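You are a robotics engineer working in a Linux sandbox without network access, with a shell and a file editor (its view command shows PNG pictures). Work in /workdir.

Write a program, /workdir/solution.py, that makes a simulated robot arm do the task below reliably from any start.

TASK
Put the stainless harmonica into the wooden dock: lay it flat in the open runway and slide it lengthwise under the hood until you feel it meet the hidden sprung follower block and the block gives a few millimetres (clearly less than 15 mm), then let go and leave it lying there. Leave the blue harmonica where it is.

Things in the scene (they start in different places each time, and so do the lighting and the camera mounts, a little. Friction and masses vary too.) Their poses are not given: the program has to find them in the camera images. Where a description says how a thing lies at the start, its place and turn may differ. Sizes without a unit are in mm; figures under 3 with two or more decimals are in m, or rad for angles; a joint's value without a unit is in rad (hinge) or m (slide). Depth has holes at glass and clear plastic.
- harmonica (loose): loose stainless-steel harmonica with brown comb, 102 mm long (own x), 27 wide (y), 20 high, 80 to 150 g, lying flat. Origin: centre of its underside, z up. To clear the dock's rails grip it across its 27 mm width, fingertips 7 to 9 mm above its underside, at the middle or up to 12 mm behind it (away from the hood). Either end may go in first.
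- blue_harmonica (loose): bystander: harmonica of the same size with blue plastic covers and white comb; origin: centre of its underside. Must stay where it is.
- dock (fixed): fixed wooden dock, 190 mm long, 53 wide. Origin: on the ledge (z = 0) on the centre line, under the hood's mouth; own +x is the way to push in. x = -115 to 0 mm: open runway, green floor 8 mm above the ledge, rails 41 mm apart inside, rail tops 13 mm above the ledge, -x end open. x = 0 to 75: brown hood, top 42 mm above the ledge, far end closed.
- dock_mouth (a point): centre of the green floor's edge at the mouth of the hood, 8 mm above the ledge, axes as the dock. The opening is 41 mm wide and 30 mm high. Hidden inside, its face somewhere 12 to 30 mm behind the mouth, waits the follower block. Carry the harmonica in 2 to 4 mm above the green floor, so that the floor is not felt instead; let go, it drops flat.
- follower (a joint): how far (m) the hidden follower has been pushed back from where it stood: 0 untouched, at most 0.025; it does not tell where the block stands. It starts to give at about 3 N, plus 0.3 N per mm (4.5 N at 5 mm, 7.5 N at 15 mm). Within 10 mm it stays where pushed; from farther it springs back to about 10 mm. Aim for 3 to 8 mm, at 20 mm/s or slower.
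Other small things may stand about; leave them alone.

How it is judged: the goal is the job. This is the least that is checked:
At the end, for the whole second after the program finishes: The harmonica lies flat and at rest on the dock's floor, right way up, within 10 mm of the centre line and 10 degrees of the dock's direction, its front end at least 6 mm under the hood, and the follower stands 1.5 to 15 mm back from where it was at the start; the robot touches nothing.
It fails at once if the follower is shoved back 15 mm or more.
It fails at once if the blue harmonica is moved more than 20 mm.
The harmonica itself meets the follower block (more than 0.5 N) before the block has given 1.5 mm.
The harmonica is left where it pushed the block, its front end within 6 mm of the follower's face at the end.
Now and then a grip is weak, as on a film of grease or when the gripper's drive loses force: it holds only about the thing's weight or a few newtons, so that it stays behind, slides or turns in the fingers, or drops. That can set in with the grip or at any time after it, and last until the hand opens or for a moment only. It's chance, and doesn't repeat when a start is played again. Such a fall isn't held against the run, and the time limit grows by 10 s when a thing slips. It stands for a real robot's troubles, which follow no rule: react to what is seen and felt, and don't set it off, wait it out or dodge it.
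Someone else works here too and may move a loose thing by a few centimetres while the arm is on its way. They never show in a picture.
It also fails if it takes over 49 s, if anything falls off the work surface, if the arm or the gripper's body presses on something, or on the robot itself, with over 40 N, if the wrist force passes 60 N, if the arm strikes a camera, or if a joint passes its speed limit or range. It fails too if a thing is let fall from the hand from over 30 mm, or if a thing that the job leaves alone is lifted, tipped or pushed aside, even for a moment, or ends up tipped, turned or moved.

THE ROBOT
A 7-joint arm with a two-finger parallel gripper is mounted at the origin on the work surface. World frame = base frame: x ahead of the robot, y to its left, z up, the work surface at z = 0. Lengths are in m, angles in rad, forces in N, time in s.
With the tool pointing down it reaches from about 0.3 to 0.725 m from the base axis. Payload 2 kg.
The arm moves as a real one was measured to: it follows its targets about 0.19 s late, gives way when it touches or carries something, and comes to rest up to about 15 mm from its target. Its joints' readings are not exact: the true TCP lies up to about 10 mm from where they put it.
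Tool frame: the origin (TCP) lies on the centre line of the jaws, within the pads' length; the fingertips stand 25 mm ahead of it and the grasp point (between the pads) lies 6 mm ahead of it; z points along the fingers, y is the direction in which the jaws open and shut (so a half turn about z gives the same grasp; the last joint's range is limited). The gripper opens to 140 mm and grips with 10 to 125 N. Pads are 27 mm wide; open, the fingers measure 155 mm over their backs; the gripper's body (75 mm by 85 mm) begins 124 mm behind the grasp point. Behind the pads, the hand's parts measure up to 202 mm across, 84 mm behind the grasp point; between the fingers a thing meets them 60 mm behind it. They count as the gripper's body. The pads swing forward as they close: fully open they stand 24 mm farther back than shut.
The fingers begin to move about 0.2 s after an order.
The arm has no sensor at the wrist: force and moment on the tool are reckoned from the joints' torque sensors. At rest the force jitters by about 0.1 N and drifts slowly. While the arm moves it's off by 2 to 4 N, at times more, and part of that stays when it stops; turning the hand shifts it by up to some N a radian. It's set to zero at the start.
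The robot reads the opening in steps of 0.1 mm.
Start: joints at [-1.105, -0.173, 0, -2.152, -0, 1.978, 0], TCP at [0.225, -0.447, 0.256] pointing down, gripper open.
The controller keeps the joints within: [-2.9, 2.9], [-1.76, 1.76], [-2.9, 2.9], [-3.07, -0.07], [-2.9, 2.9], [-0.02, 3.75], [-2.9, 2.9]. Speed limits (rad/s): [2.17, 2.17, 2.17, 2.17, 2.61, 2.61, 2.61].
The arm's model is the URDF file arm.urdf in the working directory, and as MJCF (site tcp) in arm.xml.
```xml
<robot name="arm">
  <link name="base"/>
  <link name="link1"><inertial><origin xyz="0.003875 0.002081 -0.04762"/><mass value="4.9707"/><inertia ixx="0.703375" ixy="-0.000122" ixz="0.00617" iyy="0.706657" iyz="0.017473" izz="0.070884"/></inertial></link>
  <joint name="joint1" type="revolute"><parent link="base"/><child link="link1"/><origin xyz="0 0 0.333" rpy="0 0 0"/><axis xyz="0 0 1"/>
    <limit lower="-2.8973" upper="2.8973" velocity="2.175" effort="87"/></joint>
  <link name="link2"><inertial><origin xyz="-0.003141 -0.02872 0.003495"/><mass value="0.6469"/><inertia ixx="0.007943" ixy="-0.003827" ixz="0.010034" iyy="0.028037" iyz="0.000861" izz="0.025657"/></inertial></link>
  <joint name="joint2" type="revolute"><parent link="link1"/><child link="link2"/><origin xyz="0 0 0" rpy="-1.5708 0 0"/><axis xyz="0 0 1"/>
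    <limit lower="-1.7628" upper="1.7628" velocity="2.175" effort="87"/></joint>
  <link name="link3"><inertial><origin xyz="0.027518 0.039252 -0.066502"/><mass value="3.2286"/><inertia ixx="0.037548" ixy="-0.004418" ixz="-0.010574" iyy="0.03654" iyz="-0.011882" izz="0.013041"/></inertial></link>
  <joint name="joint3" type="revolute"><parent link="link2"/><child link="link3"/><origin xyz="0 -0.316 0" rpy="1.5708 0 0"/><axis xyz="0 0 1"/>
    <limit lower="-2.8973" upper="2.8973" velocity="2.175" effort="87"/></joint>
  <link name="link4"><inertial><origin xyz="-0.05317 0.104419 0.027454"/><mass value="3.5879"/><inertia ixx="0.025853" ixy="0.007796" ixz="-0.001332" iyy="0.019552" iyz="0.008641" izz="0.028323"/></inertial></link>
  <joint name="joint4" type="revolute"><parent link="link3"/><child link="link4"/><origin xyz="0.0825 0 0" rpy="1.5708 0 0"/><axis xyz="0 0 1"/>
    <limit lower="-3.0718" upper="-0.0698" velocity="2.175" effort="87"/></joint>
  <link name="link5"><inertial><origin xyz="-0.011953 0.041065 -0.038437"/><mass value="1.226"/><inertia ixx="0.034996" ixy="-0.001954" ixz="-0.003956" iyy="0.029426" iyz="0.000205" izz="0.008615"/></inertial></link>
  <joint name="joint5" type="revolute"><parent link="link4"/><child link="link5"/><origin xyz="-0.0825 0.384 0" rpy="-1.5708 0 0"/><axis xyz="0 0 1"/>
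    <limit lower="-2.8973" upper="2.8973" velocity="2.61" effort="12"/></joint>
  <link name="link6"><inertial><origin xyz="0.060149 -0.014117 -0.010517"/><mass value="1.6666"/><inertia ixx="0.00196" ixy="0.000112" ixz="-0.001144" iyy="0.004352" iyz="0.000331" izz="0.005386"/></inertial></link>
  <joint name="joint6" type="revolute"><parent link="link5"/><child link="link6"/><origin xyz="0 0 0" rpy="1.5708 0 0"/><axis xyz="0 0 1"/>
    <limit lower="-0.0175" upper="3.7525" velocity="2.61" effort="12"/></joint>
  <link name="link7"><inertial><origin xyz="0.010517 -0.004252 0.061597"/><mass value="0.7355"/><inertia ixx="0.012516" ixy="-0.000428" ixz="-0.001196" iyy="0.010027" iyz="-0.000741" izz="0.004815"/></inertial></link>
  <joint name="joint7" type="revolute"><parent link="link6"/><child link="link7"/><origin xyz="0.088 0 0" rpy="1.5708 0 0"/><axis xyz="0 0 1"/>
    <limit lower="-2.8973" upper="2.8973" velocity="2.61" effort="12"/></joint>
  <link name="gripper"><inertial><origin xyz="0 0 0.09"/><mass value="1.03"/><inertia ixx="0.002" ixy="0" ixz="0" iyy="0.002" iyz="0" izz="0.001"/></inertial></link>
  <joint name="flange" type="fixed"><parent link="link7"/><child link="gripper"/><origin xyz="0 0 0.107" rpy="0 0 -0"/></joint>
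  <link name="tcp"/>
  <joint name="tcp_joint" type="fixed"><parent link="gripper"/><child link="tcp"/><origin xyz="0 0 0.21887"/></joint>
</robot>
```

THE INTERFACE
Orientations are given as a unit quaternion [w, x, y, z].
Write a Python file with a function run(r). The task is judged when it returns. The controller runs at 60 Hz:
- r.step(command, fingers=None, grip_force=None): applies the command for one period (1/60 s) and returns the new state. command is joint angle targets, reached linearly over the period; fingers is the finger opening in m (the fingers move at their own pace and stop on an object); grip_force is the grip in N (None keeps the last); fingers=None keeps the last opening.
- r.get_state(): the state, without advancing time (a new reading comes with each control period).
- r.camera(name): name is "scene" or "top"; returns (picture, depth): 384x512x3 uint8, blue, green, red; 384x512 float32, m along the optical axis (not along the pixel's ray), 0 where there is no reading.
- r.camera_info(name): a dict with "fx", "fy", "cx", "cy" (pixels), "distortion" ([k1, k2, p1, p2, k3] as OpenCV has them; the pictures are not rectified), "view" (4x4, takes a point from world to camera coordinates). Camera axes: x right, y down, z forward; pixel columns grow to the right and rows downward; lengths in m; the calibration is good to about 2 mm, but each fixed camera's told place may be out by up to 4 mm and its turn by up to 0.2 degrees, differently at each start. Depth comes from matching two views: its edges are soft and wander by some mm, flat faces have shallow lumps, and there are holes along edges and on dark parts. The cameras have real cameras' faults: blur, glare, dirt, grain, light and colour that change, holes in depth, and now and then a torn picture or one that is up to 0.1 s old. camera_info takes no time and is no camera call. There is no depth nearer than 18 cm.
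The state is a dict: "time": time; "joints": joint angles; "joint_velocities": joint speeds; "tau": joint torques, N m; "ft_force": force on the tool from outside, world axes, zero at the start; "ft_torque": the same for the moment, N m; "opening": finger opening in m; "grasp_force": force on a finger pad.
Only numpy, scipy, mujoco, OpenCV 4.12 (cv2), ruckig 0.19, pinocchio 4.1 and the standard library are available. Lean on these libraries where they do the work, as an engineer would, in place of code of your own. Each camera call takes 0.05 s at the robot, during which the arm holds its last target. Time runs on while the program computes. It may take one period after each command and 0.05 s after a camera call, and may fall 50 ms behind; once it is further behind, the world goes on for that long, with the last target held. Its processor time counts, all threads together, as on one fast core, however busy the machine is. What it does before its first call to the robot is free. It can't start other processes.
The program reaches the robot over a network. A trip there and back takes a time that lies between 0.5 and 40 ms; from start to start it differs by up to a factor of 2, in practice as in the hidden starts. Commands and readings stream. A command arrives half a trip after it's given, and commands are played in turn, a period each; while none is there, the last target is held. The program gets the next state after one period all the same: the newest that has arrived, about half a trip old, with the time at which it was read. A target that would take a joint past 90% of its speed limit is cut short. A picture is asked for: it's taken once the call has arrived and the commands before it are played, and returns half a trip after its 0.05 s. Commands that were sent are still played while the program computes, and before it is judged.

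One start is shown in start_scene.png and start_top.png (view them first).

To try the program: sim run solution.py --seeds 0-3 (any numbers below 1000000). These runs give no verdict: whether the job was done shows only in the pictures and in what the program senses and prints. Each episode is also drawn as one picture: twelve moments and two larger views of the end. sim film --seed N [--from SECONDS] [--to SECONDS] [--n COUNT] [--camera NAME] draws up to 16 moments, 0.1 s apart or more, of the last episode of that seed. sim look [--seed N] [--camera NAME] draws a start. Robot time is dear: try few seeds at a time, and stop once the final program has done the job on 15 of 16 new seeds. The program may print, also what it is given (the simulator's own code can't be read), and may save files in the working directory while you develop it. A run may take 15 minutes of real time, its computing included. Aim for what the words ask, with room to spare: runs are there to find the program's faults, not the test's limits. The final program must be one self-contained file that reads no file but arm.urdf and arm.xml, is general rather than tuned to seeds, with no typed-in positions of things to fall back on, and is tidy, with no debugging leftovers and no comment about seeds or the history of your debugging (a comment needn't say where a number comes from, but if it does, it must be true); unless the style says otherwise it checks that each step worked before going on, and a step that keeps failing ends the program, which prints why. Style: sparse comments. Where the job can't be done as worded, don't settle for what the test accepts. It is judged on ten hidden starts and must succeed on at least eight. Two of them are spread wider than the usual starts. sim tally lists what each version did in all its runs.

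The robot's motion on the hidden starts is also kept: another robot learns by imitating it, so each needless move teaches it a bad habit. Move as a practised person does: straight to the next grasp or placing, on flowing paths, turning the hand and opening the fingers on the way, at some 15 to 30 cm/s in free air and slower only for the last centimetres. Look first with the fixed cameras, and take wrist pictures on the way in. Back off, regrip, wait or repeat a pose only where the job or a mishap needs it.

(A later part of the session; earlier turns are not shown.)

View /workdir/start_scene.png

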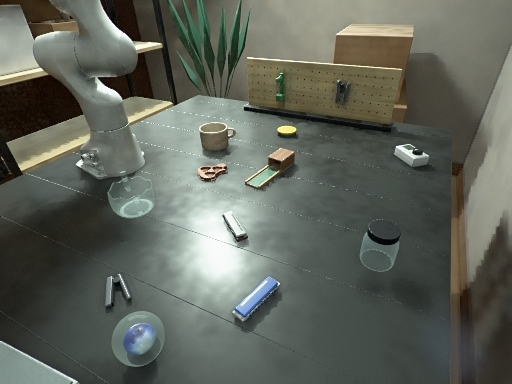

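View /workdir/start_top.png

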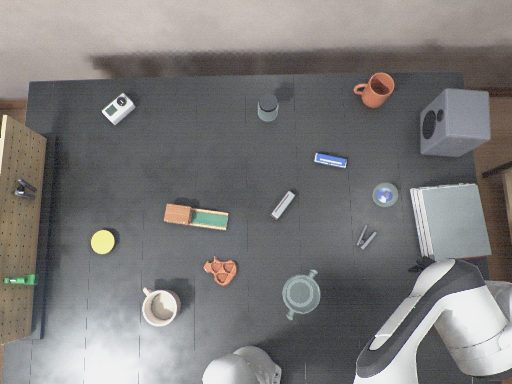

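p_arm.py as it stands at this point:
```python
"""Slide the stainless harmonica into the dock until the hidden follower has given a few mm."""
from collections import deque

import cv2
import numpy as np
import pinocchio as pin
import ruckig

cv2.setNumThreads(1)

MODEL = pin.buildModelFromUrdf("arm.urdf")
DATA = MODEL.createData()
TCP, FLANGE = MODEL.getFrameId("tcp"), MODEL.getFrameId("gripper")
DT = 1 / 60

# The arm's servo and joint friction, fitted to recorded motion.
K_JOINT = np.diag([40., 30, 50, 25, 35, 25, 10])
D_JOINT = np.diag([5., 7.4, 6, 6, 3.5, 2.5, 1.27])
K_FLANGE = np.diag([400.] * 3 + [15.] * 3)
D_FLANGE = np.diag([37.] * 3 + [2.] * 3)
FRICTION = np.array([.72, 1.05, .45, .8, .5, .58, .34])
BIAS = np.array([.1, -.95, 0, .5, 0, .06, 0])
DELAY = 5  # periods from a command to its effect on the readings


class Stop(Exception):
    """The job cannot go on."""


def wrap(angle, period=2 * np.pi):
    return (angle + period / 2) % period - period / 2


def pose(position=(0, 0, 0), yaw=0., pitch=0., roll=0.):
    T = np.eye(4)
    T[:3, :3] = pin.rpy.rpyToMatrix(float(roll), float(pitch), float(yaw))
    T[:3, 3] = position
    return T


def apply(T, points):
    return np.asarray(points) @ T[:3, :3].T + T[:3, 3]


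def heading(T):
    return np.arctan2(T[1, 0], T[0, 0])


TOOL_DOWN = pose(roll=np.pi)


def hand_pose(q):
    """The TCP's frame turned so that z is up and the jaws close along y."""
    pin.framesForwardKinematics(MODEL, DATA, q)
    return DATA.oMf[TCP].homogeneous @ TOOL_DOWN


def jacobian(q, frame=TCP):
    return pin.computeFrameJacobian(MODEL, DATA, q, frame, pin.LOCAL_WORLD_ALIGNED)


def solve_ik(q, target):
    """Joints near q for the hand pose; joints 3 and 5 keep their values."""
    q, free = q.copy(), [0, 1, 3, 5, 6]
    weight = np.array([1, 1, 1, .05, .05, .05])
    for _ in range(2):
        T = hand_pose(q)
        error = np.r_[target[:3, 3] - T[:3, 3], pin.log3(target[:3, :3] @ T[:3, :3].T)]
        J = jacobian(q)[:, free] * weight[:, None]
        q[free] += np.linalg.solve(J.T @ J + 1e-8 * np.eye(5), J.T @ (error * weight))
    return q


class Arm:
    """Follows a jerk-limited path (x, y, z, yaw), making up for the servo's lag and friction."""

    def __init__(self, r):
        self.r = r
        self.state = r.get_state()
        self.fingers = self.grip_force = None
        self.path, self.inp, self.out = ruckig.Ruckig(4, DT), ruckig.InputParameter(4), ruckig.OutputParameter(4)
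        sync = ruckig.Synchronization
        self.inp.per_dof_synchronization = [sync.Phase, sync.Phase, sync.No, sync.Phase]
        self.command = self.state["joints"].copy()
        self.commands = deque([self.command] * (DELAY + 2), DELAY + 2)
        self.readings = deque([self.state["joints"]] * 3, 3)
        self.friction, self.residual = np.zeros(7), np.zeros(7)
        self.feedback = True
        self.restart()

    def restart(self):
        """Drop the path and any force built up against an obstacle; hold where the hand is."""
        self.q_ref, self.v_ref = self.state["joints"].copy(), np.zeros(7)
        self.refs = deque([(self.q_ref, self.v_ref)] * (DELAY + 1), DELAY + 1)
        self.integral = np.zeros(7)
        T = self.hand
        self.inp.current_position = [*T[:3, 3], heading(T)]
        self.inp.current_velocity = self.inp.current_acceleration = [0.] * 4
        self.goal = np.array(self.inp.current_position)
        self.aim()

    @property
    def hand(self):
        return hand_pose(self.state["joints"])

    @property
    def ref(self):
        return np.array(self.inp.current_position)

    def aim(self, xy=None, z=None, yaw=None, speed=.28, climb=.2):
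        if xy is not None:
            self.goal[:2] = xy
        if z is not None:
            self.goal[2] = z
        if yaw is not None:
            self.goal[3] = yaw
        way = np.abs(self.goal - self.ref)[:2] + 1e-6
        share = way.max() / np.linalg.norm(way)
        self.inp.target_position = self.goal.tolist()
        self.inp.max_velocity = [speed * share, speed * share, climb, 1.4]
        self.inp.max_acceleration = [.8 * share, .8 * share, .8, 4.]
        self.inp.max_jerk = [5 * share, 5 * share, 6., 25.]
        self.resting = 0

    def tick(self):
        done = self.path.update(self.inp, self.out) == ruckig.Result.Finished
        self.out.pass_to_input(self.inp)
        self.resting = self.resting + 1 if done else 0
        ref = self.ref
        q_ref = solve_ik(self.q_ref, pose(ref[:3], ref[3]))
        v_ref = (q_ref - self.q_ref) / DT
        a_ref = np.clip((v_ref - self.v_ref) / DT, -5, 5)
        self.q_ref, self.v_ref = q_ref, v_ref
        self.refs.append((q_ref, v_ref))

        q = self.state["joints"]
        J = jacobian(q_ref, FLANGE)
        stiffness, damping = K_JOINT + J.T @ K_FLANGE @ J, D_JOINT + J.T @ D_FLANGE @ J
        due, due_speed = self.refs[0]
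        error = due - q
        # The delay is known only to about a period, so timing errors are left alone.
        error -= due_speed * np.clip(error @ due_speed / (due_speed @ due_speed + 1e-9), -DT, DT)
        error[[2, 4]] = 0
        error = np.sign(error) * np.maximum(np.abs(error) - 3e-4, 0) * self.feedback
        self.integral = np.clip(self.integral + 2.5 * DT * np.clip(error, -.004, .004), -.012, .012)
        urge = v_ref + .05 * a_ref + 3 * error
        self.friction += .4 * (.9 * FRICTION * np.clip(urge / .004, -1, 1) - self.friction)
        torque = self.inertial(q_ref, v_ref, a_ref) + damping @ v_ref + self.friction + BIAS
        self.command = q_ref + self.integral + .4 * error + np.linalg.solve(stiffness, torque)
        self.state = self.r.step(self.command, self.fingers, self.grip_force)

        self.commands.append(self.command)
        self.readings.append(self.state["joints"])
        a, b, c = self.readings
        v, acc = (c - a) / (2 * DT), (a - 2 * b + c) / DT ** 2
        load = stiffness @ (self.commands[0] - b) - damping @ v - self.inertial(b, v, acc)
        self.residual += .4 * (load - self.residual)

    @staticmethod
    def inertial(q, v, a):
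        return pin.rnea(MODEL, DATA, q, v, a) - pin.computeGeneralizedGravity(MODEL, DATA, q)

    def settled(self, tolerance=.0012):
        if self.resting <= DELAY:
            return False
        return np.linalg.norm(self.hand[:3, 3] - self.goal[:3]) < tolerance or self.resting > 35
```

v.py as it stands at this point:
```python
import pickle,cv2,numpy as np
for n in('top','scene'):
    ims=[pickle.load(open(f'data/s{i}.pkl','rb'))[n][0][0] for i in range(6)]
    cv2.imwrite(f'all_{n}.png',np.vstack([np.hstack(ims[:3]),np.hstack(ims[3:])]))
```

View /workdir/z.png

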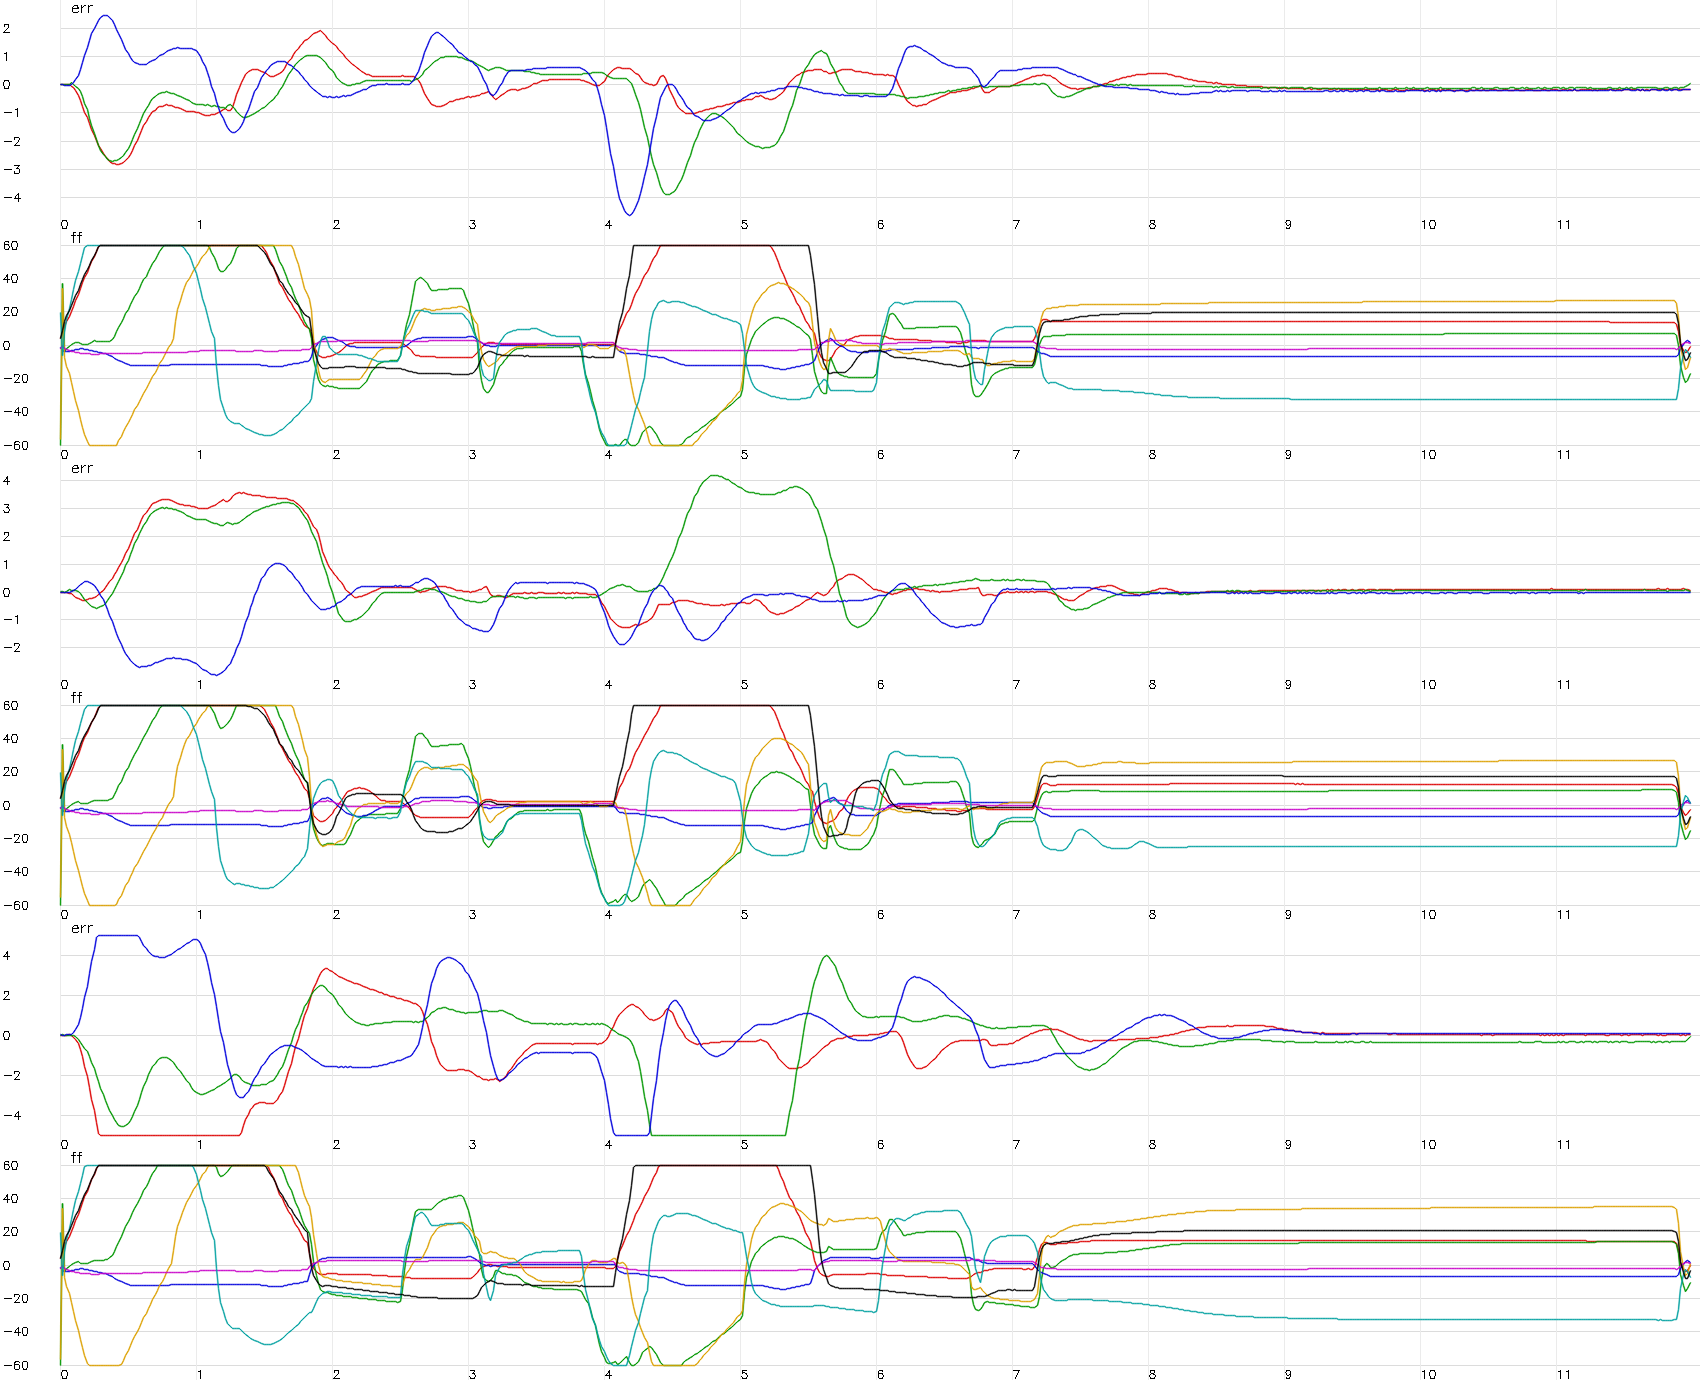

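```bash
cd /workdir; python - <<'E'
s=open('p_arm.py').read()
s=s.replace('''        self.q_ref, self.v_ref = self.state["joints"].copy(), np.zeros(7)
        self.refs = deque([(self.q_ref, self.v_ref)] * (DELAY + 1), DELAY + 1)
        self.integral = np.zeros(7)
        T = self.hand
''','''        T = self.hand
        self.q_ref, self.v_ref = solve_ik(self.state["joints"], pose(T[:3, 3], heading(T))), np.zeros(7)
        self.refs = deque([(self.q_ref, self.v_ref)] * (DELAY + 1), DELAY + 1)
        self.integral = np.zeros(7)
''')
open('p_arm.py','w').write(s)
E
cat > p_vis.py <<'E'
from p_arm import *
#---
CORNERS = np.array([[x, y, z] for x in (0, 1) for y in (0, 1) for z in (0, 1)])
FACES = np.array([[0, 1, 3, 2], [4, 6, 7, 5], [0, 4, 5, 1], [2, 3, 7, 6], [0, 2, 6, 4], [1, 5, 7, 3]])


def box(x, y, z):
    """The corners of a box, from its extents in mm."""
    low, high = np.sort([x, y, z]).T / 1000
    return low + CORNERS * (high - low)


class Camera:
    """A fixed camera; its world frame is levelled on the work surface seen in the first picture."""

    def __init__(self, info, depth):
        self.focal, self.centre = np.array([info["fx"], info["fy"]]), np.array([info["cx"], info["cy"]])
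        self.distortion = np.asarray(info["distortion"])
        rows, cols = depth.shape
        seen = ((np.dstack(np.meshgrid(np.arange(cols), np.arange(rows))) - self.centre) / self.focal).astype("f4")
        ideal = 2 * seen - self.distort(seen) if self.distortion.any() else seen
        self.rays = np.dstack([ideal, np.ones(depth.shape)]).astype("f4")
        self.to_world = np.linalg.inv(info["view"])
        P = self.points(depth)[::3, ::3][depth[::3, ::3] > 0]
        P = P[(np.abs(P[:, 0] - .52) < .28) & (np.abs(P[:, 1]) < .42) & (np.abs(P[:, 2]) < .02)]
        A, plane = np.c_[P[:, :2] - [.52, 0], np.ones(len(P))], [0, 0, np.median(P[:, 2])]
        for band in (.008, .006):
            flat = np.abs(P[:, 2] - A @ plane) < band
            plane = np.linalg.lstsq(A[flat], P[flat, 2], rcond=None)[0]
        level = pose([.52, 0, 0], 0, plane[0], -plane[1]) @ pose([-.52, 0, -plane[2]])
        self.to_world = level @ self.to_world
        self.view, self.eye = np.linalg.inv(self.to_world), self.to_world[:3, 3]

    def distort(self, p):
        k1, k2, p1, p2, k3 = self.distortion.tolist()
        x, y = p[..., 0], p[..., 1]
        rr = x * x + y * y
        k = 1 + rr * (k1 + rr * (k2 + rr * k3))
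        return np.stack([x * k + 2 * p1 * x * y + p2 * (rr + 2 * x * x),
                         y * k + 2 * p2 * x * y + p1 * (rr + 2 * y * y)], -1)

    def project(self, points):
        p = apply(self.view, points)
        return self.distort(p[..., :2] / p[..., 2:]) * self.focal + self.centre

    def points(self, depth):
        return cv2.transform(self.rays * depth[..., None], self.to_world[:3])


class Window:
    """A patch of a camera's picture in which boxes are drawn, back to front, one label per face."""
    FINE = 3

    def __init__(self, camera, points, margin):
        pixels = camera.project(points).reshape(-1, 2)
        self.camera, limit = camera, np.array(camera.rays.shape[1::-1])
        self.low = np.clip(pixels.min(0) - margin, 0, limit - 8).astype(int)
        high = np.clip(pixels.max(0) + margin + 1, self.low + 8, limit).astype(int)
        self.size = tuple((high - self.low).tolist())
        self.crop = np.s_[self.low[1]:high[1], self.low[0]:high[0]]

    def labels(self, boxes):
        quads = ((self.camera.project(boxes) - self.low + .5) * self.FINE - .5)[:, FACES].reshape(-1, 4, 2)
        a, b = quads[:, 2] - quads[:, 0], quads[:, 3] - quads[:, 1]
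        facing = a[:, 0] * b[:, 1] < a[:, 1] * b[:, 0]
        quads = np.rint(quads * 16).astype("i4")
        image = np.zeros((self.size[1] * self.FINE, self.size[0] * self.FINE), "u1")
        for i in np.flatnonzero(facing).tolist():
            cv2.fillConvexPoly(image, quads[i], i + 1, cv2.LINE_8, 4)
        return image

    def coverage(self, labels):
        """The labels in use and the share of each pixel that each of them covers."""
        used = np.flatnonzero(np.bincount(labels.ravel())[1:]) + 1
        return used, [cv2.resize((labels == k).astype("f4"), self.size, interpolation=cv2.INTER_AREA) for k in used]

    def paint(self, boxes, palette):
        image = cv2.LUT(cv2.cvtColor(self.labels(boxes), cv2.COLOR_GRAY2BGR), palette)
        return cv2.resize(image, self.size, interpolation=cv2.INTER_AREA)


def band_pass(image, blur):
    return cv2.GaussianBlur(image, (0, 0), blur) - cv2.GaussianBlur(image, (0, 0), blur + 2)


def fit(camera, picture, draw, prior, spread, focus, blurs=(2, 2, 1.3, 1.3, .8, .8, .8), start=None, extra=None):
    """Adjust x so that the boxes draw(x), each face in its best-fitting colour, match the picture.

    Only pixels near the boxes focus(x) count. extra(x) gives further residuals of unit spread.
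    Returns x and the share of the picture's local contrast that the boxes explain.
    """
    prior, spread = np.array(prior, float), np.array(spread, float)
    x = prior.copy() if start is None else np.array(start, float)
    window = Window(camera, focus(x), 13)
    patch = picture[window.crop].astype("f4")
    steps = np.diag(np.where(spread > .014, .02, .001))
    for blur in blurs:
        near = cv2.resize(window.labels(focus(x)), window.size, interpolation=cv2.INTER_NEAREST)
        near = cv2.dilate(near, np.ones((2 * round(1.5 * blur) + 3,) * 2, "u1")) > 0
        used, shares = window.coverage(window.labels(draw(x)))
        A = np.array([band_pass(share, blur)[near] for share in shares]).T
        sharp = band_pass(patch, np.hypot(blur, 0) * .85 if False else blur)[near]
        weight = np.ones((len(A), 1), "f4")
        for _ in range(2):
            solver = np.linalg.solve((A * weight).T @ A + .01 * np.eye(len(used)), (A * weight).T)
            colours = solver @ sharp
            miss = sharp - A @ colours
            size = (miss ** 2).mean(1, keepdims=True)
            noise = np.median(size) + .3
            weight = 1 / (1 + size / (6 * noise))
        palette = np.zeros((256, 1, 3), "f4")
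        palette[used, 0] = colours
        J = np.array([band_pass(window.paint(draw(x + h), palette) - window.paint(draw(x - h), palette), blur)[near]
                      / (2 * h.max()) for h in steps])
        J -= A @ (solver @ J)
        scale = np.sqrt(weight / (noise * 40 * blur ** 2))
        J, e = (J * scale).reshape(len(x), -1), (miss * scale).ravel()
        if extra:
            J = np.c_[J, [(extra(x - h) - extra(x + h)) / (2 * h.max()) for h in steps]]
            e = np.r_[e, extra(x)]
        H = J @ J.T + np.diag(spread ** -2)
        x += np.linalg.solve(H, J @ e + (prior - x) / spread ** 2)
    fit.dbg = (window, patch, window.paint(draw(x), palette), near, np.sqrt(np.diag(np.linalg.inv(H))))
    return x, 1 - size.sum() / (sharp ** 2).mean(1).sum()


def dock_boxes(T, eye):
    side = np.sign(apply(np.linalg.inv(T), eye)[1]) or 1
    far, near = np.array([-26.5, -20.5]) * side, np.array([20.5, 26.5]) * side
    return apply(T, [box((-115, 75), (-26.5, 26.5), (0, 7.9)), box((-115, 0), (-20.5, 20.5), (7.9, 8)),
                     box((20, 75), (-20.5, 20.5), (8, 38)), box((0, 75), far, (8, 38)), box((0, 75), near, (8, 38)),
                     box((0, 75), (-26.5, 26.5), (38, 42)), box((-115, 0), far, (8, 13)), box((-115, 0), near, (8, 13))])
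E
cat > dbg.py <<'E'
import cv2,numpy as np
import p_vis as V
def show(cam,boxes,Z=5,size=(420,330)):
    w,patch,model,near,sd=V.fit.dbg
    a=cv2.resize(patch.astype('u1'),None,fx=Z,fy=Z,interpolation=cv2.INTER_CUBIC)
    w2=V.Window.__new__(V.Window); w2.__dict__.update(w.__dict__); w2.FINE=Z
    l=w2.labels(boxes).astype(int); e=np.zeros(l.shape,bool); e[1:]|=l[1:]!=l[:-1]; e[:,1:]|=l[:,1:]!=l[:,:-1]
    a[e]=(.5*a[e]+.5*np.array([0,0,255])).astype('u1')
    o=np.zeros((size[1],size[0],3),'u1'); y=max(0,(a.shape[0]-size[1])//2);x=max(0,(a.shape[1]-size[0])//2); a=a[y:y+size[1],x:x+size[0]]; o[:a.shape[0],:a.shape[1]]=a; return o
def grid(ims,n,fn):
    ims=ims+[np.zeros_like(ims[0])]*(-len(ims)%n); cv2.imwrite(fn,np.vstack([np.hstack(ims[i:i+n]) for i in range(0,len(ims),n)]))
E
cat > t1.py <<'E'
import pickle,time,exp1
from p_vis import *
from dbg import *
np.set_printoptions(precision=2,suppress=True,linewidth=200)
ims=[]
for i in range(6):
    d=pickle.load(open(f'data/s{i}.pkl','rb')); H,K=exp1.detect(d['info']['top'],*d['top'][0])
    for n in('top','scene'):
        c=Camera(d['info'][n],d[n][0][1]); draw=lambda x:dock_boxes(pose([x[0],x[1],0],x[2]),c.eye)
        for k in range(2):
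            t=time.process_time();x,q=fit(c,d[n][k][0],draw,K,[.01,.01,.1],draw)
            print(i,n,x*[1e3,1e3,57.3],round(q,2),fit.dbg[4]*[1e3,1e3,57.3],round(time.process_time()-t,3))
        ims.append(show(c,draw(x)))
grid(ims,4,'z.png')
E
OMP_NUM_THREADS=1 OPENBLAS_NUM_THREADS=1 python t1.py
```

View /workdir/z.png

```text
0 top [523.74 251.73  73.69] 0.89 [0.12 0.16 0.1 ] 0.162
0 top [523.87 251.81  73.67] 0.89 [0.13 0.16 0.1 ] 0.114
0 scene [521.15 245.6   73.69] 0.78 [0.27 0.41 0.22] 0.082
0 scene [521.04 245.39  73.57] 0.78 [0.26 0.36 0.2 ] 0.101
1 top [570.23 224.77 105.48] 0.92 [0.14 0.19 0.11] 0.093
1 top [570.23 224.81 105.47] 0.92 [0.14 0.19 0.11] 0.093
1 scene [575.21 214.2  105.3 ] 0.95 [0.15 0.27 0.1 ] 0.079
1 scene [575.27 214.25 105.28] 0.95 [0.14 0.26 0.1 ] 0.081
2 top [482.84  68.83  76.01] 0.87 [0.16 0.24 0.12] 0.069
2 top [482.82  68.89  76.04] 0.87 [0.16 0.23 0.12] 0.069
2 scene [478.05  67.45  75.8 ] 0.85 [0.17 0.25 0.14] 0.11
2 scene [478.07  67.37  75.79] 0.85 [0.17 0.24 0.14] 0.1
3 top [576.71 106.63  92.86] 0.87 [0.12 0.2  0.11] 0.078
3 top [576.63 106.72  92.88] 0.87 [0.11 0.2  0.1 ] 0.072
3 scene [574.22 110.39  93.08] 0.84 [0.17 0.2  0.11] 0.081
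3 scene [574.22 110.35  93.09] 0.84 [0.17 0.2  0.11] 0.085
4 top [544.3  288.54  75.61] 0.83 [0.16 0.17 0.13] 0.138
4 top [544.31 288.55  75.6 ] 0.83 [0.16 0.16 0.13] 0.125
4 scene [544.68 289.71  75.73] 0.82 [0.24 0.3  0.19] 0.122
4 scene [544.67 289.76  75.76] 0.82 [0.24 0.35 0.19] 0.075
5 top [602.34 203.22  82.56] 0.76 [0.16 0.2  0.14] 0.068
5 top [602.29 203.12  82.59] 0.76 [0.16 0.19 0.14] 0.07
5 scene [601.14 204.54  82.84] 0.87 [0.17 0.25 0.14] 0.078
5 scene [601.17 204.2   82.69] 0.88 [0.18 0.26 0.15] 0.074
```

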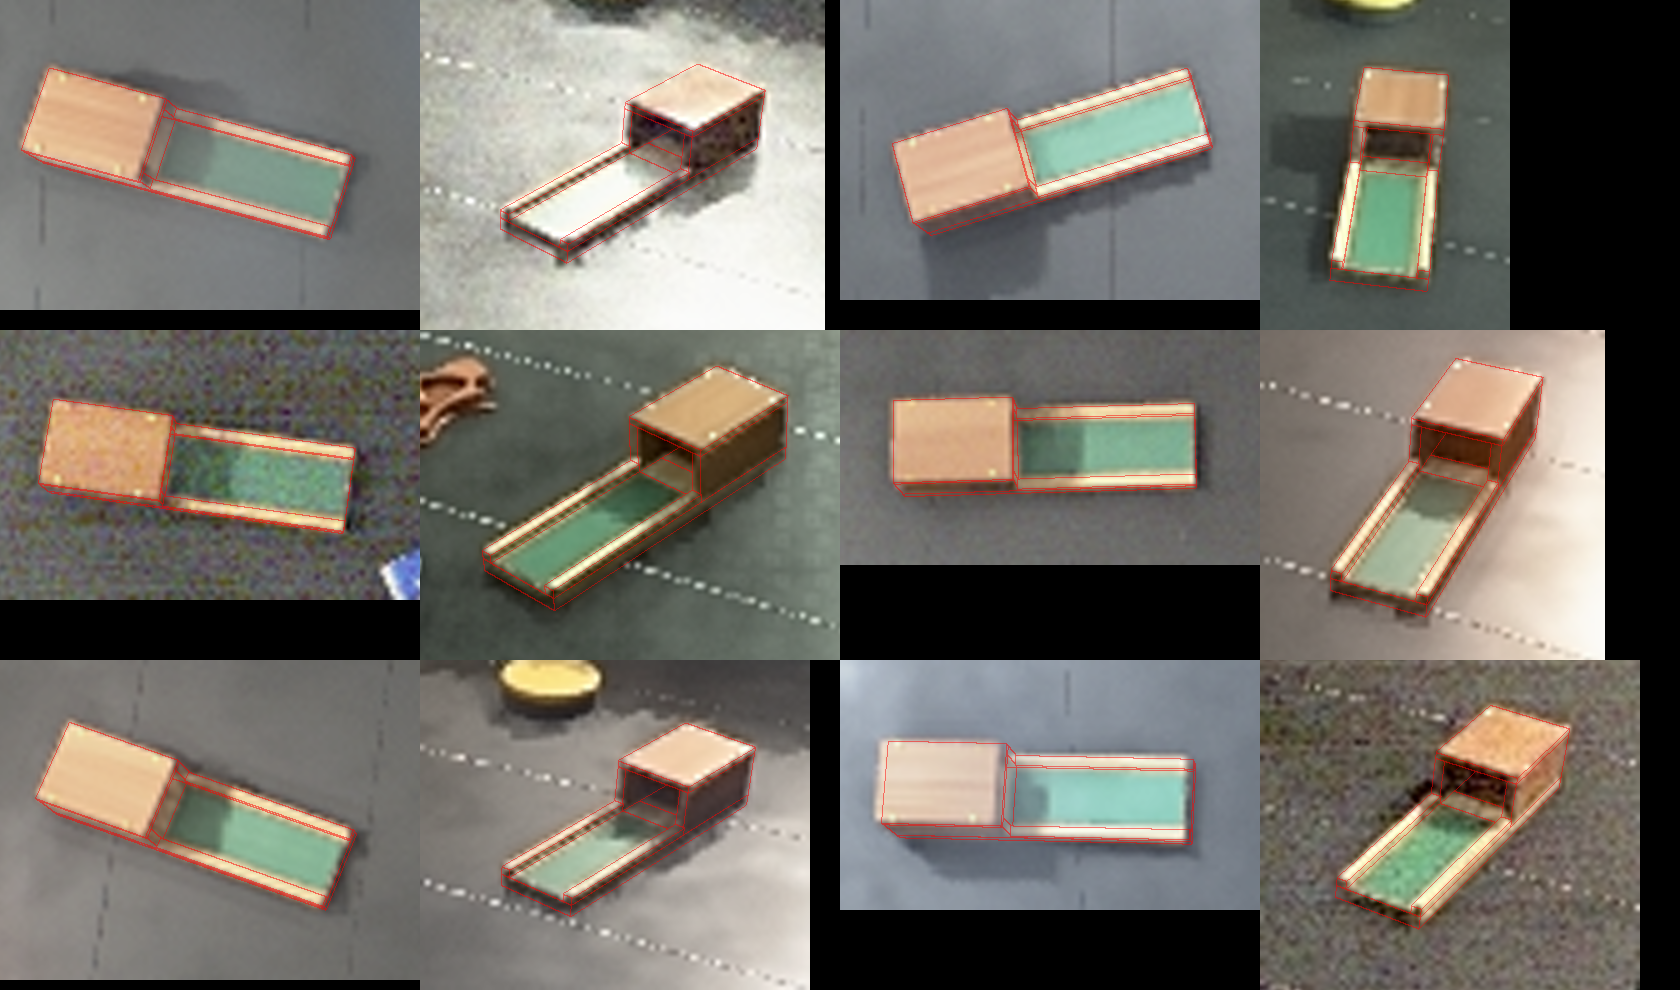

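```bash
cd /workdir; export OMP_NUM_THREADS=1 OPENBLAS_NUM_THREADS=1; sed -i 's/np.hypot(blur, 0) \* .85 if False else blur/blur/; s/+ .01 \* np.eye(len(used))/+ .08 * np.eye(len(used))/' p_vis.py
cat > t2.py <<'E'
import pickle,time,exp1
from p_vis import *
from dbg import *
np.set_printoptions(precision=1,suppress=True,linewidth=200)
def hb(x,sg):
    L,W,z1,z2,sy,sl,sw=x[3:]*1e3
    return apply(pose([x[0],x[1],0],x[2]),[box((-L/2,L/2),(-W/2,W/2),(0,z1)),box((-51,51),(-13.5,13.5),(z1,z2)),box((-L/2,L/2),(-W/2,W/2),(z2,20)),box((-sl/2,sl/2),(sg*sy-1.5,sg*sy+1.5),(20,20.1))])
ims=[]
for i in range(6):
    d=pickle.load(open(f'data/s{i}.pkl','rb')); H,K=exp1.detect(d['info']['top'],*d['top'][0 if i<5 else 1])
    H=H or (.545,-.245,-.1)
    for n in('top','scene'):
        c=Camera(d['info'][n],d[n][0][1]); im=np.mean([a[0] for a in d[n]],0); res=[]
        for sg in(1,-1):
            p=[*H,.096,.025,.006,.014,.005,.07,.003]
            f=lambda x:hb(np.r_[x,p[3:]],sg); x,q=fit(c,im,f,H,[.01,.01,.1],f,blurs=(3,3,2,2,1.3,1.3)); p[:3]=x
            draw=lambda x:hb(x,sg)
            x,q=fit(c,im,draw,p,[.01,.01,.1]+[.003]*7,draw,blurs=(.8,)*6); res.append((q,x,show(c,draw(x),7)))
        q,x,s=max(res,key=lambda a:a[0]); print(i,n,x*1e3,round(q,2)); ims.append(s)
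grid(ims,4,'z.png')
d=pickle.load(open('data/e1_0.580.pkl','rb'));e=pickle.load(open('data/e1_0.481.pkl','rb'))
ims=[]
for D,tags in((d,('hover','lift')),(e,('hover','lift'))):
  c=Camera(D['info']['scene'],D['pics'][0][2]['scene'][1])
  for tag,s,p in D['pics']:
    if tag in tags:
        x,y=c.project(apply(hand_pose(s['joints']),[0,0,.08])).astype(int)
        im=p['scene'][0][max(0,y-85):y+55,x-45:x+45]; im=(255*(im/255.)**.5).astype('u1'); ims.append(cv2.resize(im,(450,700),interpolation=cv2.INTER_CUBIC))
grid(ims,4,'z2.png')
E
python t2.py
```

View /workdir/z.png

View /workdir/z2.png

```text
0 top [ 533.5 -214.5 2828.1   91.8   24.     5.2   13.8    7.3   68.5    3. ] 0.98
0 scene [ 531.3 -219.6 2825.7   92.    23.6    3.5   13.7    6.6   68.3    3. ] 0.94
1 top [  492.8  -187.1 -2622.     93.4    24.4     4.9    14.2     6.3    68.2     3. ] 0.98
1 scene [  485.7  -178.  -2617.6    94.8    25.4     3.4     9.6    -2.6    72.4     3. ] 0.77
2 top [ 656.6 -282.7 1272.7   93.3   23.9    7.7   11.8    5.    68.5    3. ] 0.98
2 scene [ 652.1 -283.6 1271.4   92.    24.1    5.5   13.5    6.7   70.5    3. ] 0.9
3 top [ 580.5 -258.8 2489.4   92.2   24.1    5.9   12.6    5.1   69.5    3. ] 0.98
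3 scene [ 579.9 -255.9 2489.2   91.9   23.4    2.7   13.5    5.    69.8    3. ] 0.96
4 top [ 478.4 -129.  2549.2   91.9   24.     5.6   11.6    5.1   68.7    3. ] 0.97
4 scene [ 481.9 -130.1 2549.6   91.4   23.     7.3   14.8    5.1   69.2    3. ] 0.95
5 top [ 542.5 -264.4 3030.8   91.9   25.5    5.7   16.3    8.2   68.7    3. ] 0.98
5 scene [ 544.3 -266.1 3032.6   93.8   24.4    3.2    8.2    5.6   67.6    3. ] 0.95
```

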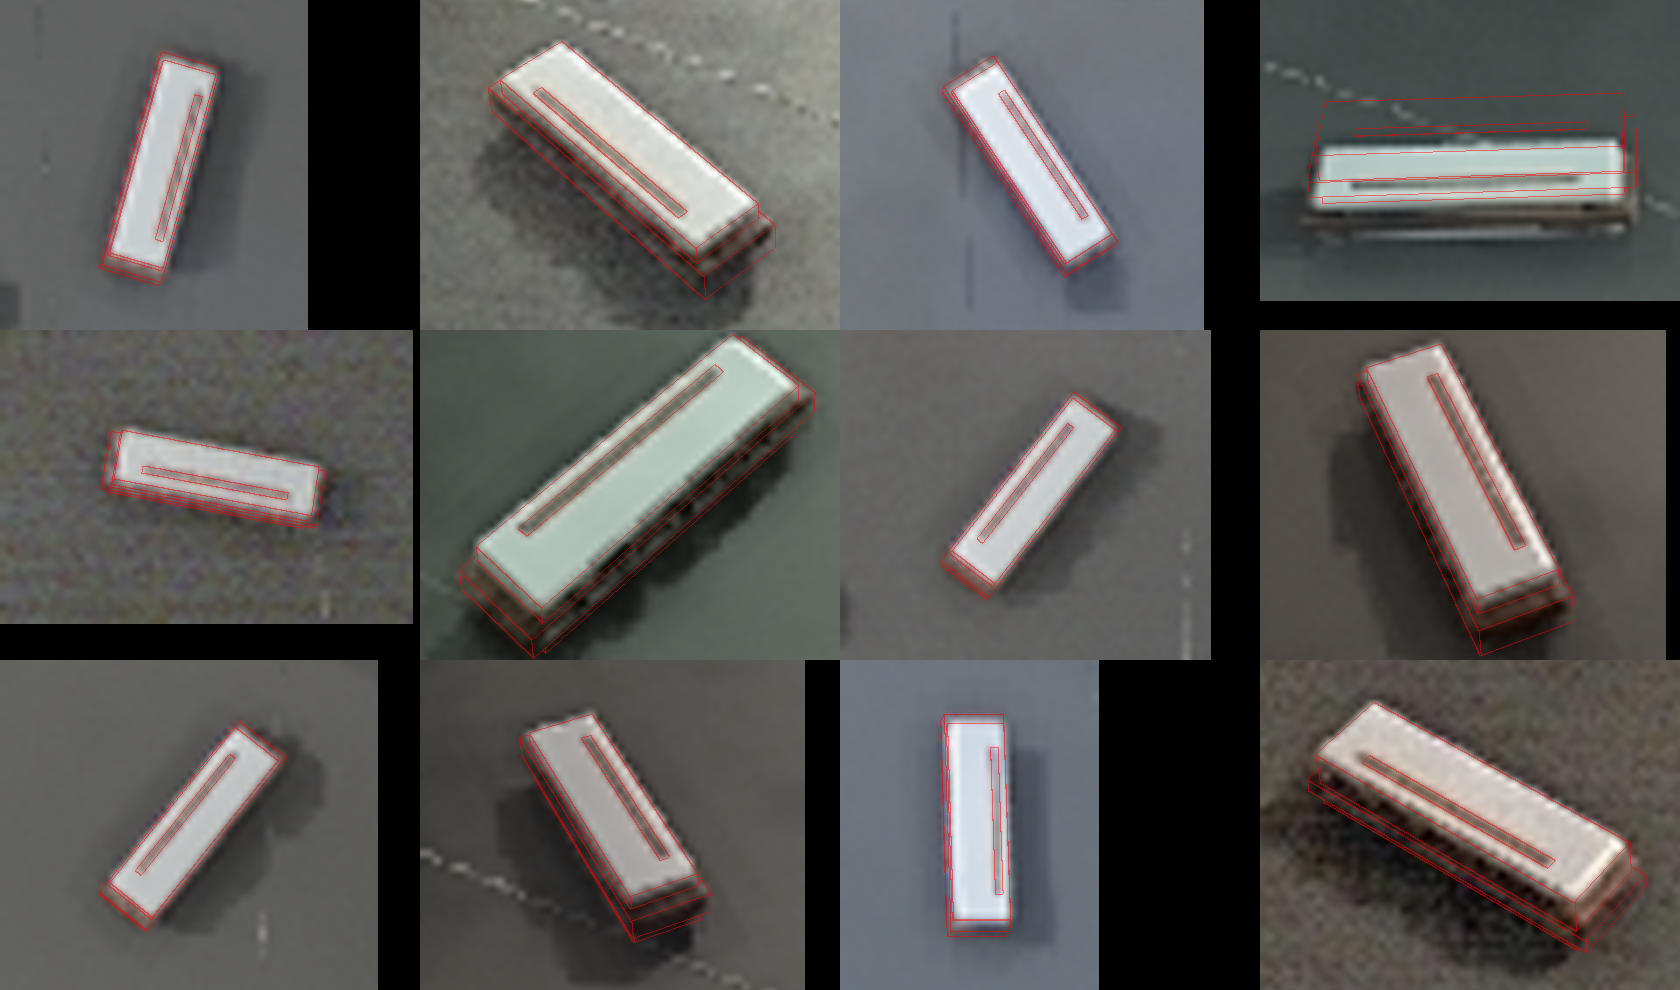

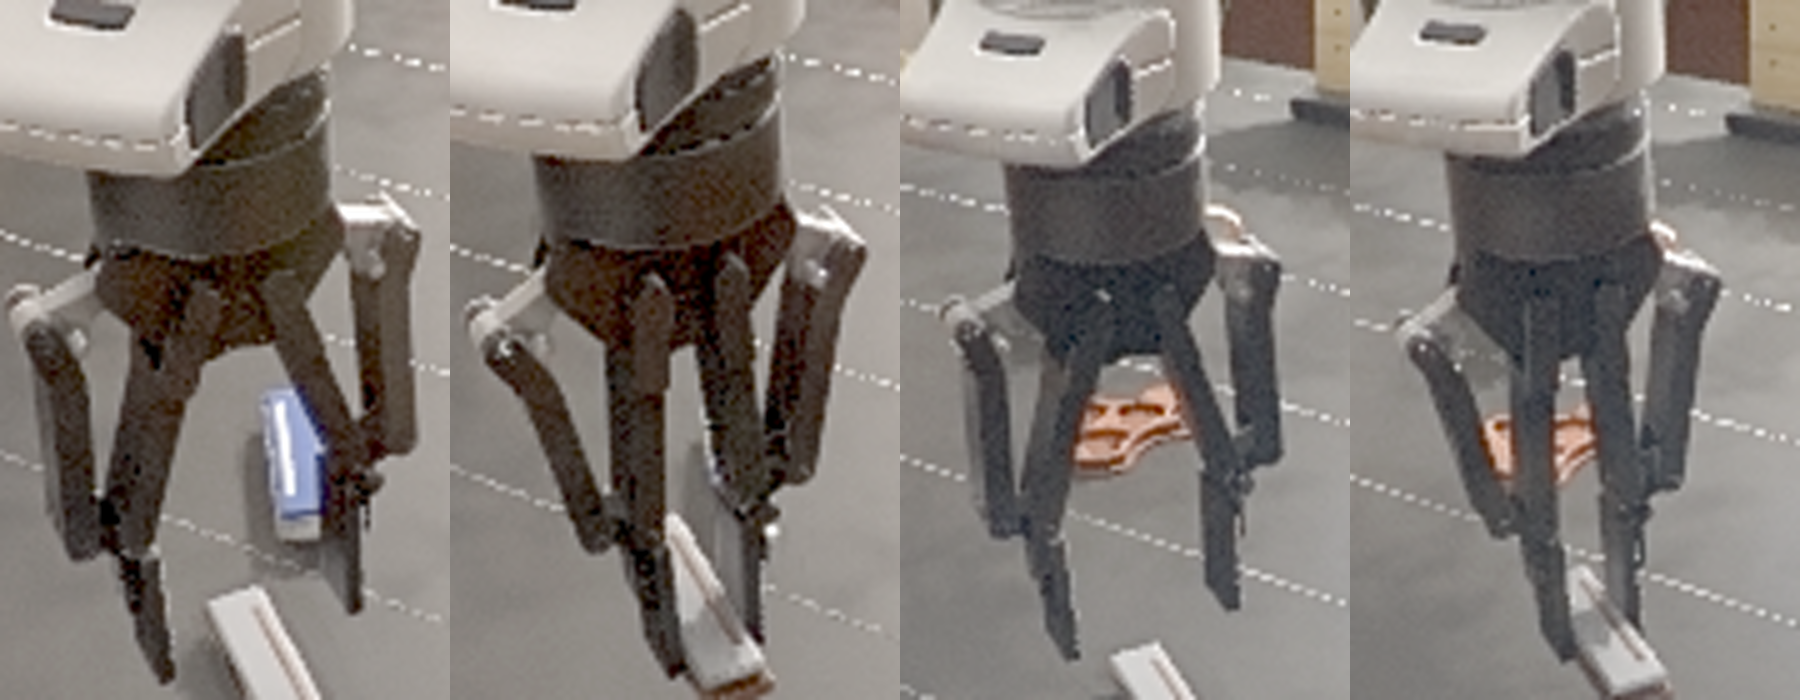

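```bash
cd /workdir; export OMP_NUM_THREADS=1 OPENBLAS_NUM_THREADS=1
cat >> p_vis.py <<'E'


def harmonica_boxes(T, stripe):
    return apply(T, [box((-46, 46), (-12, 12), (0, 5.5)), box((-51, 51), (-13.5, 13.5), (5.5, 13.5)),
                     box((-46, 46), (-12, 12), (13.5, 20)), box((-34.5, 34.5), (4 * stripe, 7 * stripe), (20, 20.1))])


HARMONICA_RELIEF = ([(-.049, .049, .018)], .013)
DOCK_RELIEF = ([(-.115, 0, .0095), (0, .075, .04)], .0265)


def match_relief(points, relief, centre, reach, cell, yaws, count=1):
    """The best places for a height profile among the points: (misfit, x, y, yaw), where bare table scores 1."""
    spans, half_width = relief
    n = int((reach + .14) / cell)
    size = 2 * n + 1
    index = np.rint((points[:, :2] - centre) / cell).astype(int) + n
    inside = (index.min(1) >= 0) & (index.max(1) < size)
    index = index[inside, 1] * size + index[inside, 0]
    total, weight = (cv2.GaussianBlur(np.bincount(index, w, size * size).reshape(size, size).astype("f4"), (0, 0),
                                      .0025 / cell) for w in (points[inside, 2].clip(-.005, .06), None))
    height = total / (weight + 1e-3)
    length, width = (np.arange(-k, k + 1) * cell for k in (int((.012 - spans[0][0]) / cell), int((half_width + .012) / cell)))
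    along = sum(h * np.clip((np.minimum(length - a, b - length)) / .006 + .5, 0, 1) for a, b, h in spans)
    across = np.clip((half_width - np.abs(width)) / .006 + .5, 0, 1)
    footprint = (length < spans[-1][1] + .012) * 1., np.ones(len(width))
    energy = (along @ along) * (across @ across)
    outside = np.hypot(*np.mgrid[-n:n + 1, -n:n + 1]) * cell > reach
    found = []
    for yaw in yaws:
        turn = cv2.getRotationMatrix2D((n, n), np.degrees(yaw), 1)
        H = cv2.warpAffine(height, turn, (size, size))
        misfit = 1 + (cv2.sepFilter2D(H * H, -1, *footprint) - 2 * cv2.sepFilter2D(H, -1, along, across)) / energy
        misfit[outside] = 9
        for _ in range(count):
            best, _, at, _ = cv2.minMaxLoc(misfit)
            cv2.circle(misfit, at, int(.03 / cell), 9, -1)
            found.append((best, *(centre + turn[:, :2].T @ (np.array(at) - n) * cell), yaw))
    kept = []
    for place in sorted(found):
        if all(np.hypot(place[1] - k[1], place[2] - k[2]) > .035 for k in kept):
            kept.append(place)
    return np.array(kept[:count])
E
cat > t3.py <<'E'
import pickle,time
from p_vis import *
from dbg import *
np.set_printoptions(precision=3,suppress=True,linewidth=200)
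for i in range(6):
    d=pickle.load(open(f'data/s{i}.pkl','rb'))
    for n in('top','scene'):
        t0=time.process_time();c=Camera(d['info'][n],d[n][0][1]); im,dep=d[n][0]; P=c.points(dep)[dep>0]; P=P[(P[:,2]>-.02)&(P[:,2]<.15)];t1=time.process_time()
        h=match_relief(P,HARMONICA_RELIEF,np.array([.5,0]),.48,.005,np.radians(np.arange(0,180,12)),4);t2=time.process_time()
        k=match_relief(P,DOCK_RELIEF,np.array([.5,0]),.48,.006,np.radians(np.arange(0,360,10)),2);t3=time.process_time()
        k2=match_relief(P,DOCK_RELIEF,k[0,1:3],.012,.002,k[0,3]+np.radians(np.arange(-8,9,2)));t4=time.process_time()
        bl=[]
        for a in h:
            u=c.project(apply(pose([a[1],a[2],0],a[3]),[[x,y,.02] for x in np.linspace(-.04,.04,9) for y in(-.008,-.004,0,.004,.008)])).round().astype(int).clip(0,[511,383]); col=im[u[:,1],u[:,0]].mean(0); bl.append((col[0]-col[2])/(col[0]+col[2]))
        print(i,n,np.diff([t0,t1,t2,t3,t4]),'dock',k[:,0],k2[0],'\n   ',h[:,0],np.array(bl),h[0,1:],h[1,1:])
E
python t3.py
```

```text
0 top [0.057 0.044 0.062 0.024] dock [0.098 0.147] [0.074 0.526 0.259 1.257] 
    [0.101 0.153 0.38  0.433] [0.234 0.009 0.002 0.006] [ 0.483 -0.084  1.257] [ 0.536 -0.213  2.723]
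0 scene [0.024 0.044 0.066 0.025] dock [0.237 0.256] [0.201 0.712 0.432 5.131] 
    [0.142 0.209 0.411 0.458] [-0.016  0.088 -0.185 -0.071] [ 0.53  -0.216  2.723] [ 0.474 -0.081  1.257]
1 top [0.025 0.045 0.064 0.024] dock [0.142 0.203] [0.113 0.571 0.228 1.815] 
    [0.121 0.222 0.442 0.45 ] [ 0.024  0.18   0.01  -0.232] [ 0.491 -0.19   0.419] [ 0.615 -0.198  1.466]
1 scene [0.017 0.039 0.067 0.027] dock [0.157 0.17 ] [0.113 0.573 0.221 1.85 ] 
    [0.133 0.275 0.417 0.476] [ 0.238  0.036 -0.001 -0.173] [ 0.614 -0.208  1.466] [ 0.494 -0.194  0.419]
2 top [0.023 0.042 0.063 0.025] dock [0.117 0.19 ] [0.084 0.486 0.07  1.326] 
    [0.153 0.208 0.457 0.475] [ 0.206 -0.012  0.031  0.15 ] [ 0.406 -0.115  1.885] [ 0.656 -0.282  1.257]
2 scene [0.018 0.042 0.059 0.025] dock [0.246 0.275] [0.196 0.781 0.397 1.431] 
    [0.12  0.132 0.383 0.395] [ 0.214  0.01   0.166 -0.253] [ 0.398 -0.107  1.885] [ 0.651 -0.28   1.257]
3 top [0.024 0.041 0.061 0.026] dock [0.116 0.178] [0.087 0.578 0.108 1.606] 
    [0.109 0.148 0.383 0.408] [ 0.003  0.214 -0.299  0.027] [ 0.577 -0.26   2.513] [ 0.505 -0.11   2.304]
3 scene [0.02  0.044 0.062 0.025] dock [0.202 0.212] [0.15  0.573 0.129 1.641] 
    [0.093 0.145 0.414 0.449] [-0.046  0.168 -0.083  0.106] [ 0.576 -0.253  2.513] [ 0.502 -0.106  2.304]
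4 top [0.023 0.043 0.059 0.024] dock [0.108 0.151] [0.064 0.548 0.297 1.292] 
    [0.136 0.159 0.414 0.465] [-0.008  0.201 -0.017 -0.323] [ 0.485 -0.131  2.513] [ 0.584 -0.211  1.257]
4 scene [0.018 0.043 0.063 0.024] dock [0.279 0.283] [0.231 0.544 0.297 1.361] 
    [0.106 0.164 0.394 0.459] [-0.03   0.172 -0.019 -0.318] [ 0.481 -0.128  2.513] [ 0.584 -0.211  1.257]
5 top [0.021 0.043 0.062 0.024] dock [0.104 0.16 ] [0.084 0.605 0.213 1.396] 
    [0.165 0.194 0.445 0.484] [ 0.037  0.211 -0.214  0.116] [ 0.54  -0.269  2.932] [ 0.434 -0.026  2.094]
5 scene [0.018 0.044 0.062 0.024] dock [0.214 0.256] [0.187 0.78  0.368 1.536] 
    [0.148 0.209 0.443 0.458] [ 0.214 -0.051 -0.071 -0.309] [ 0.434 -0.026  2.094] [ 0.54  -0.265  0.   ]
```

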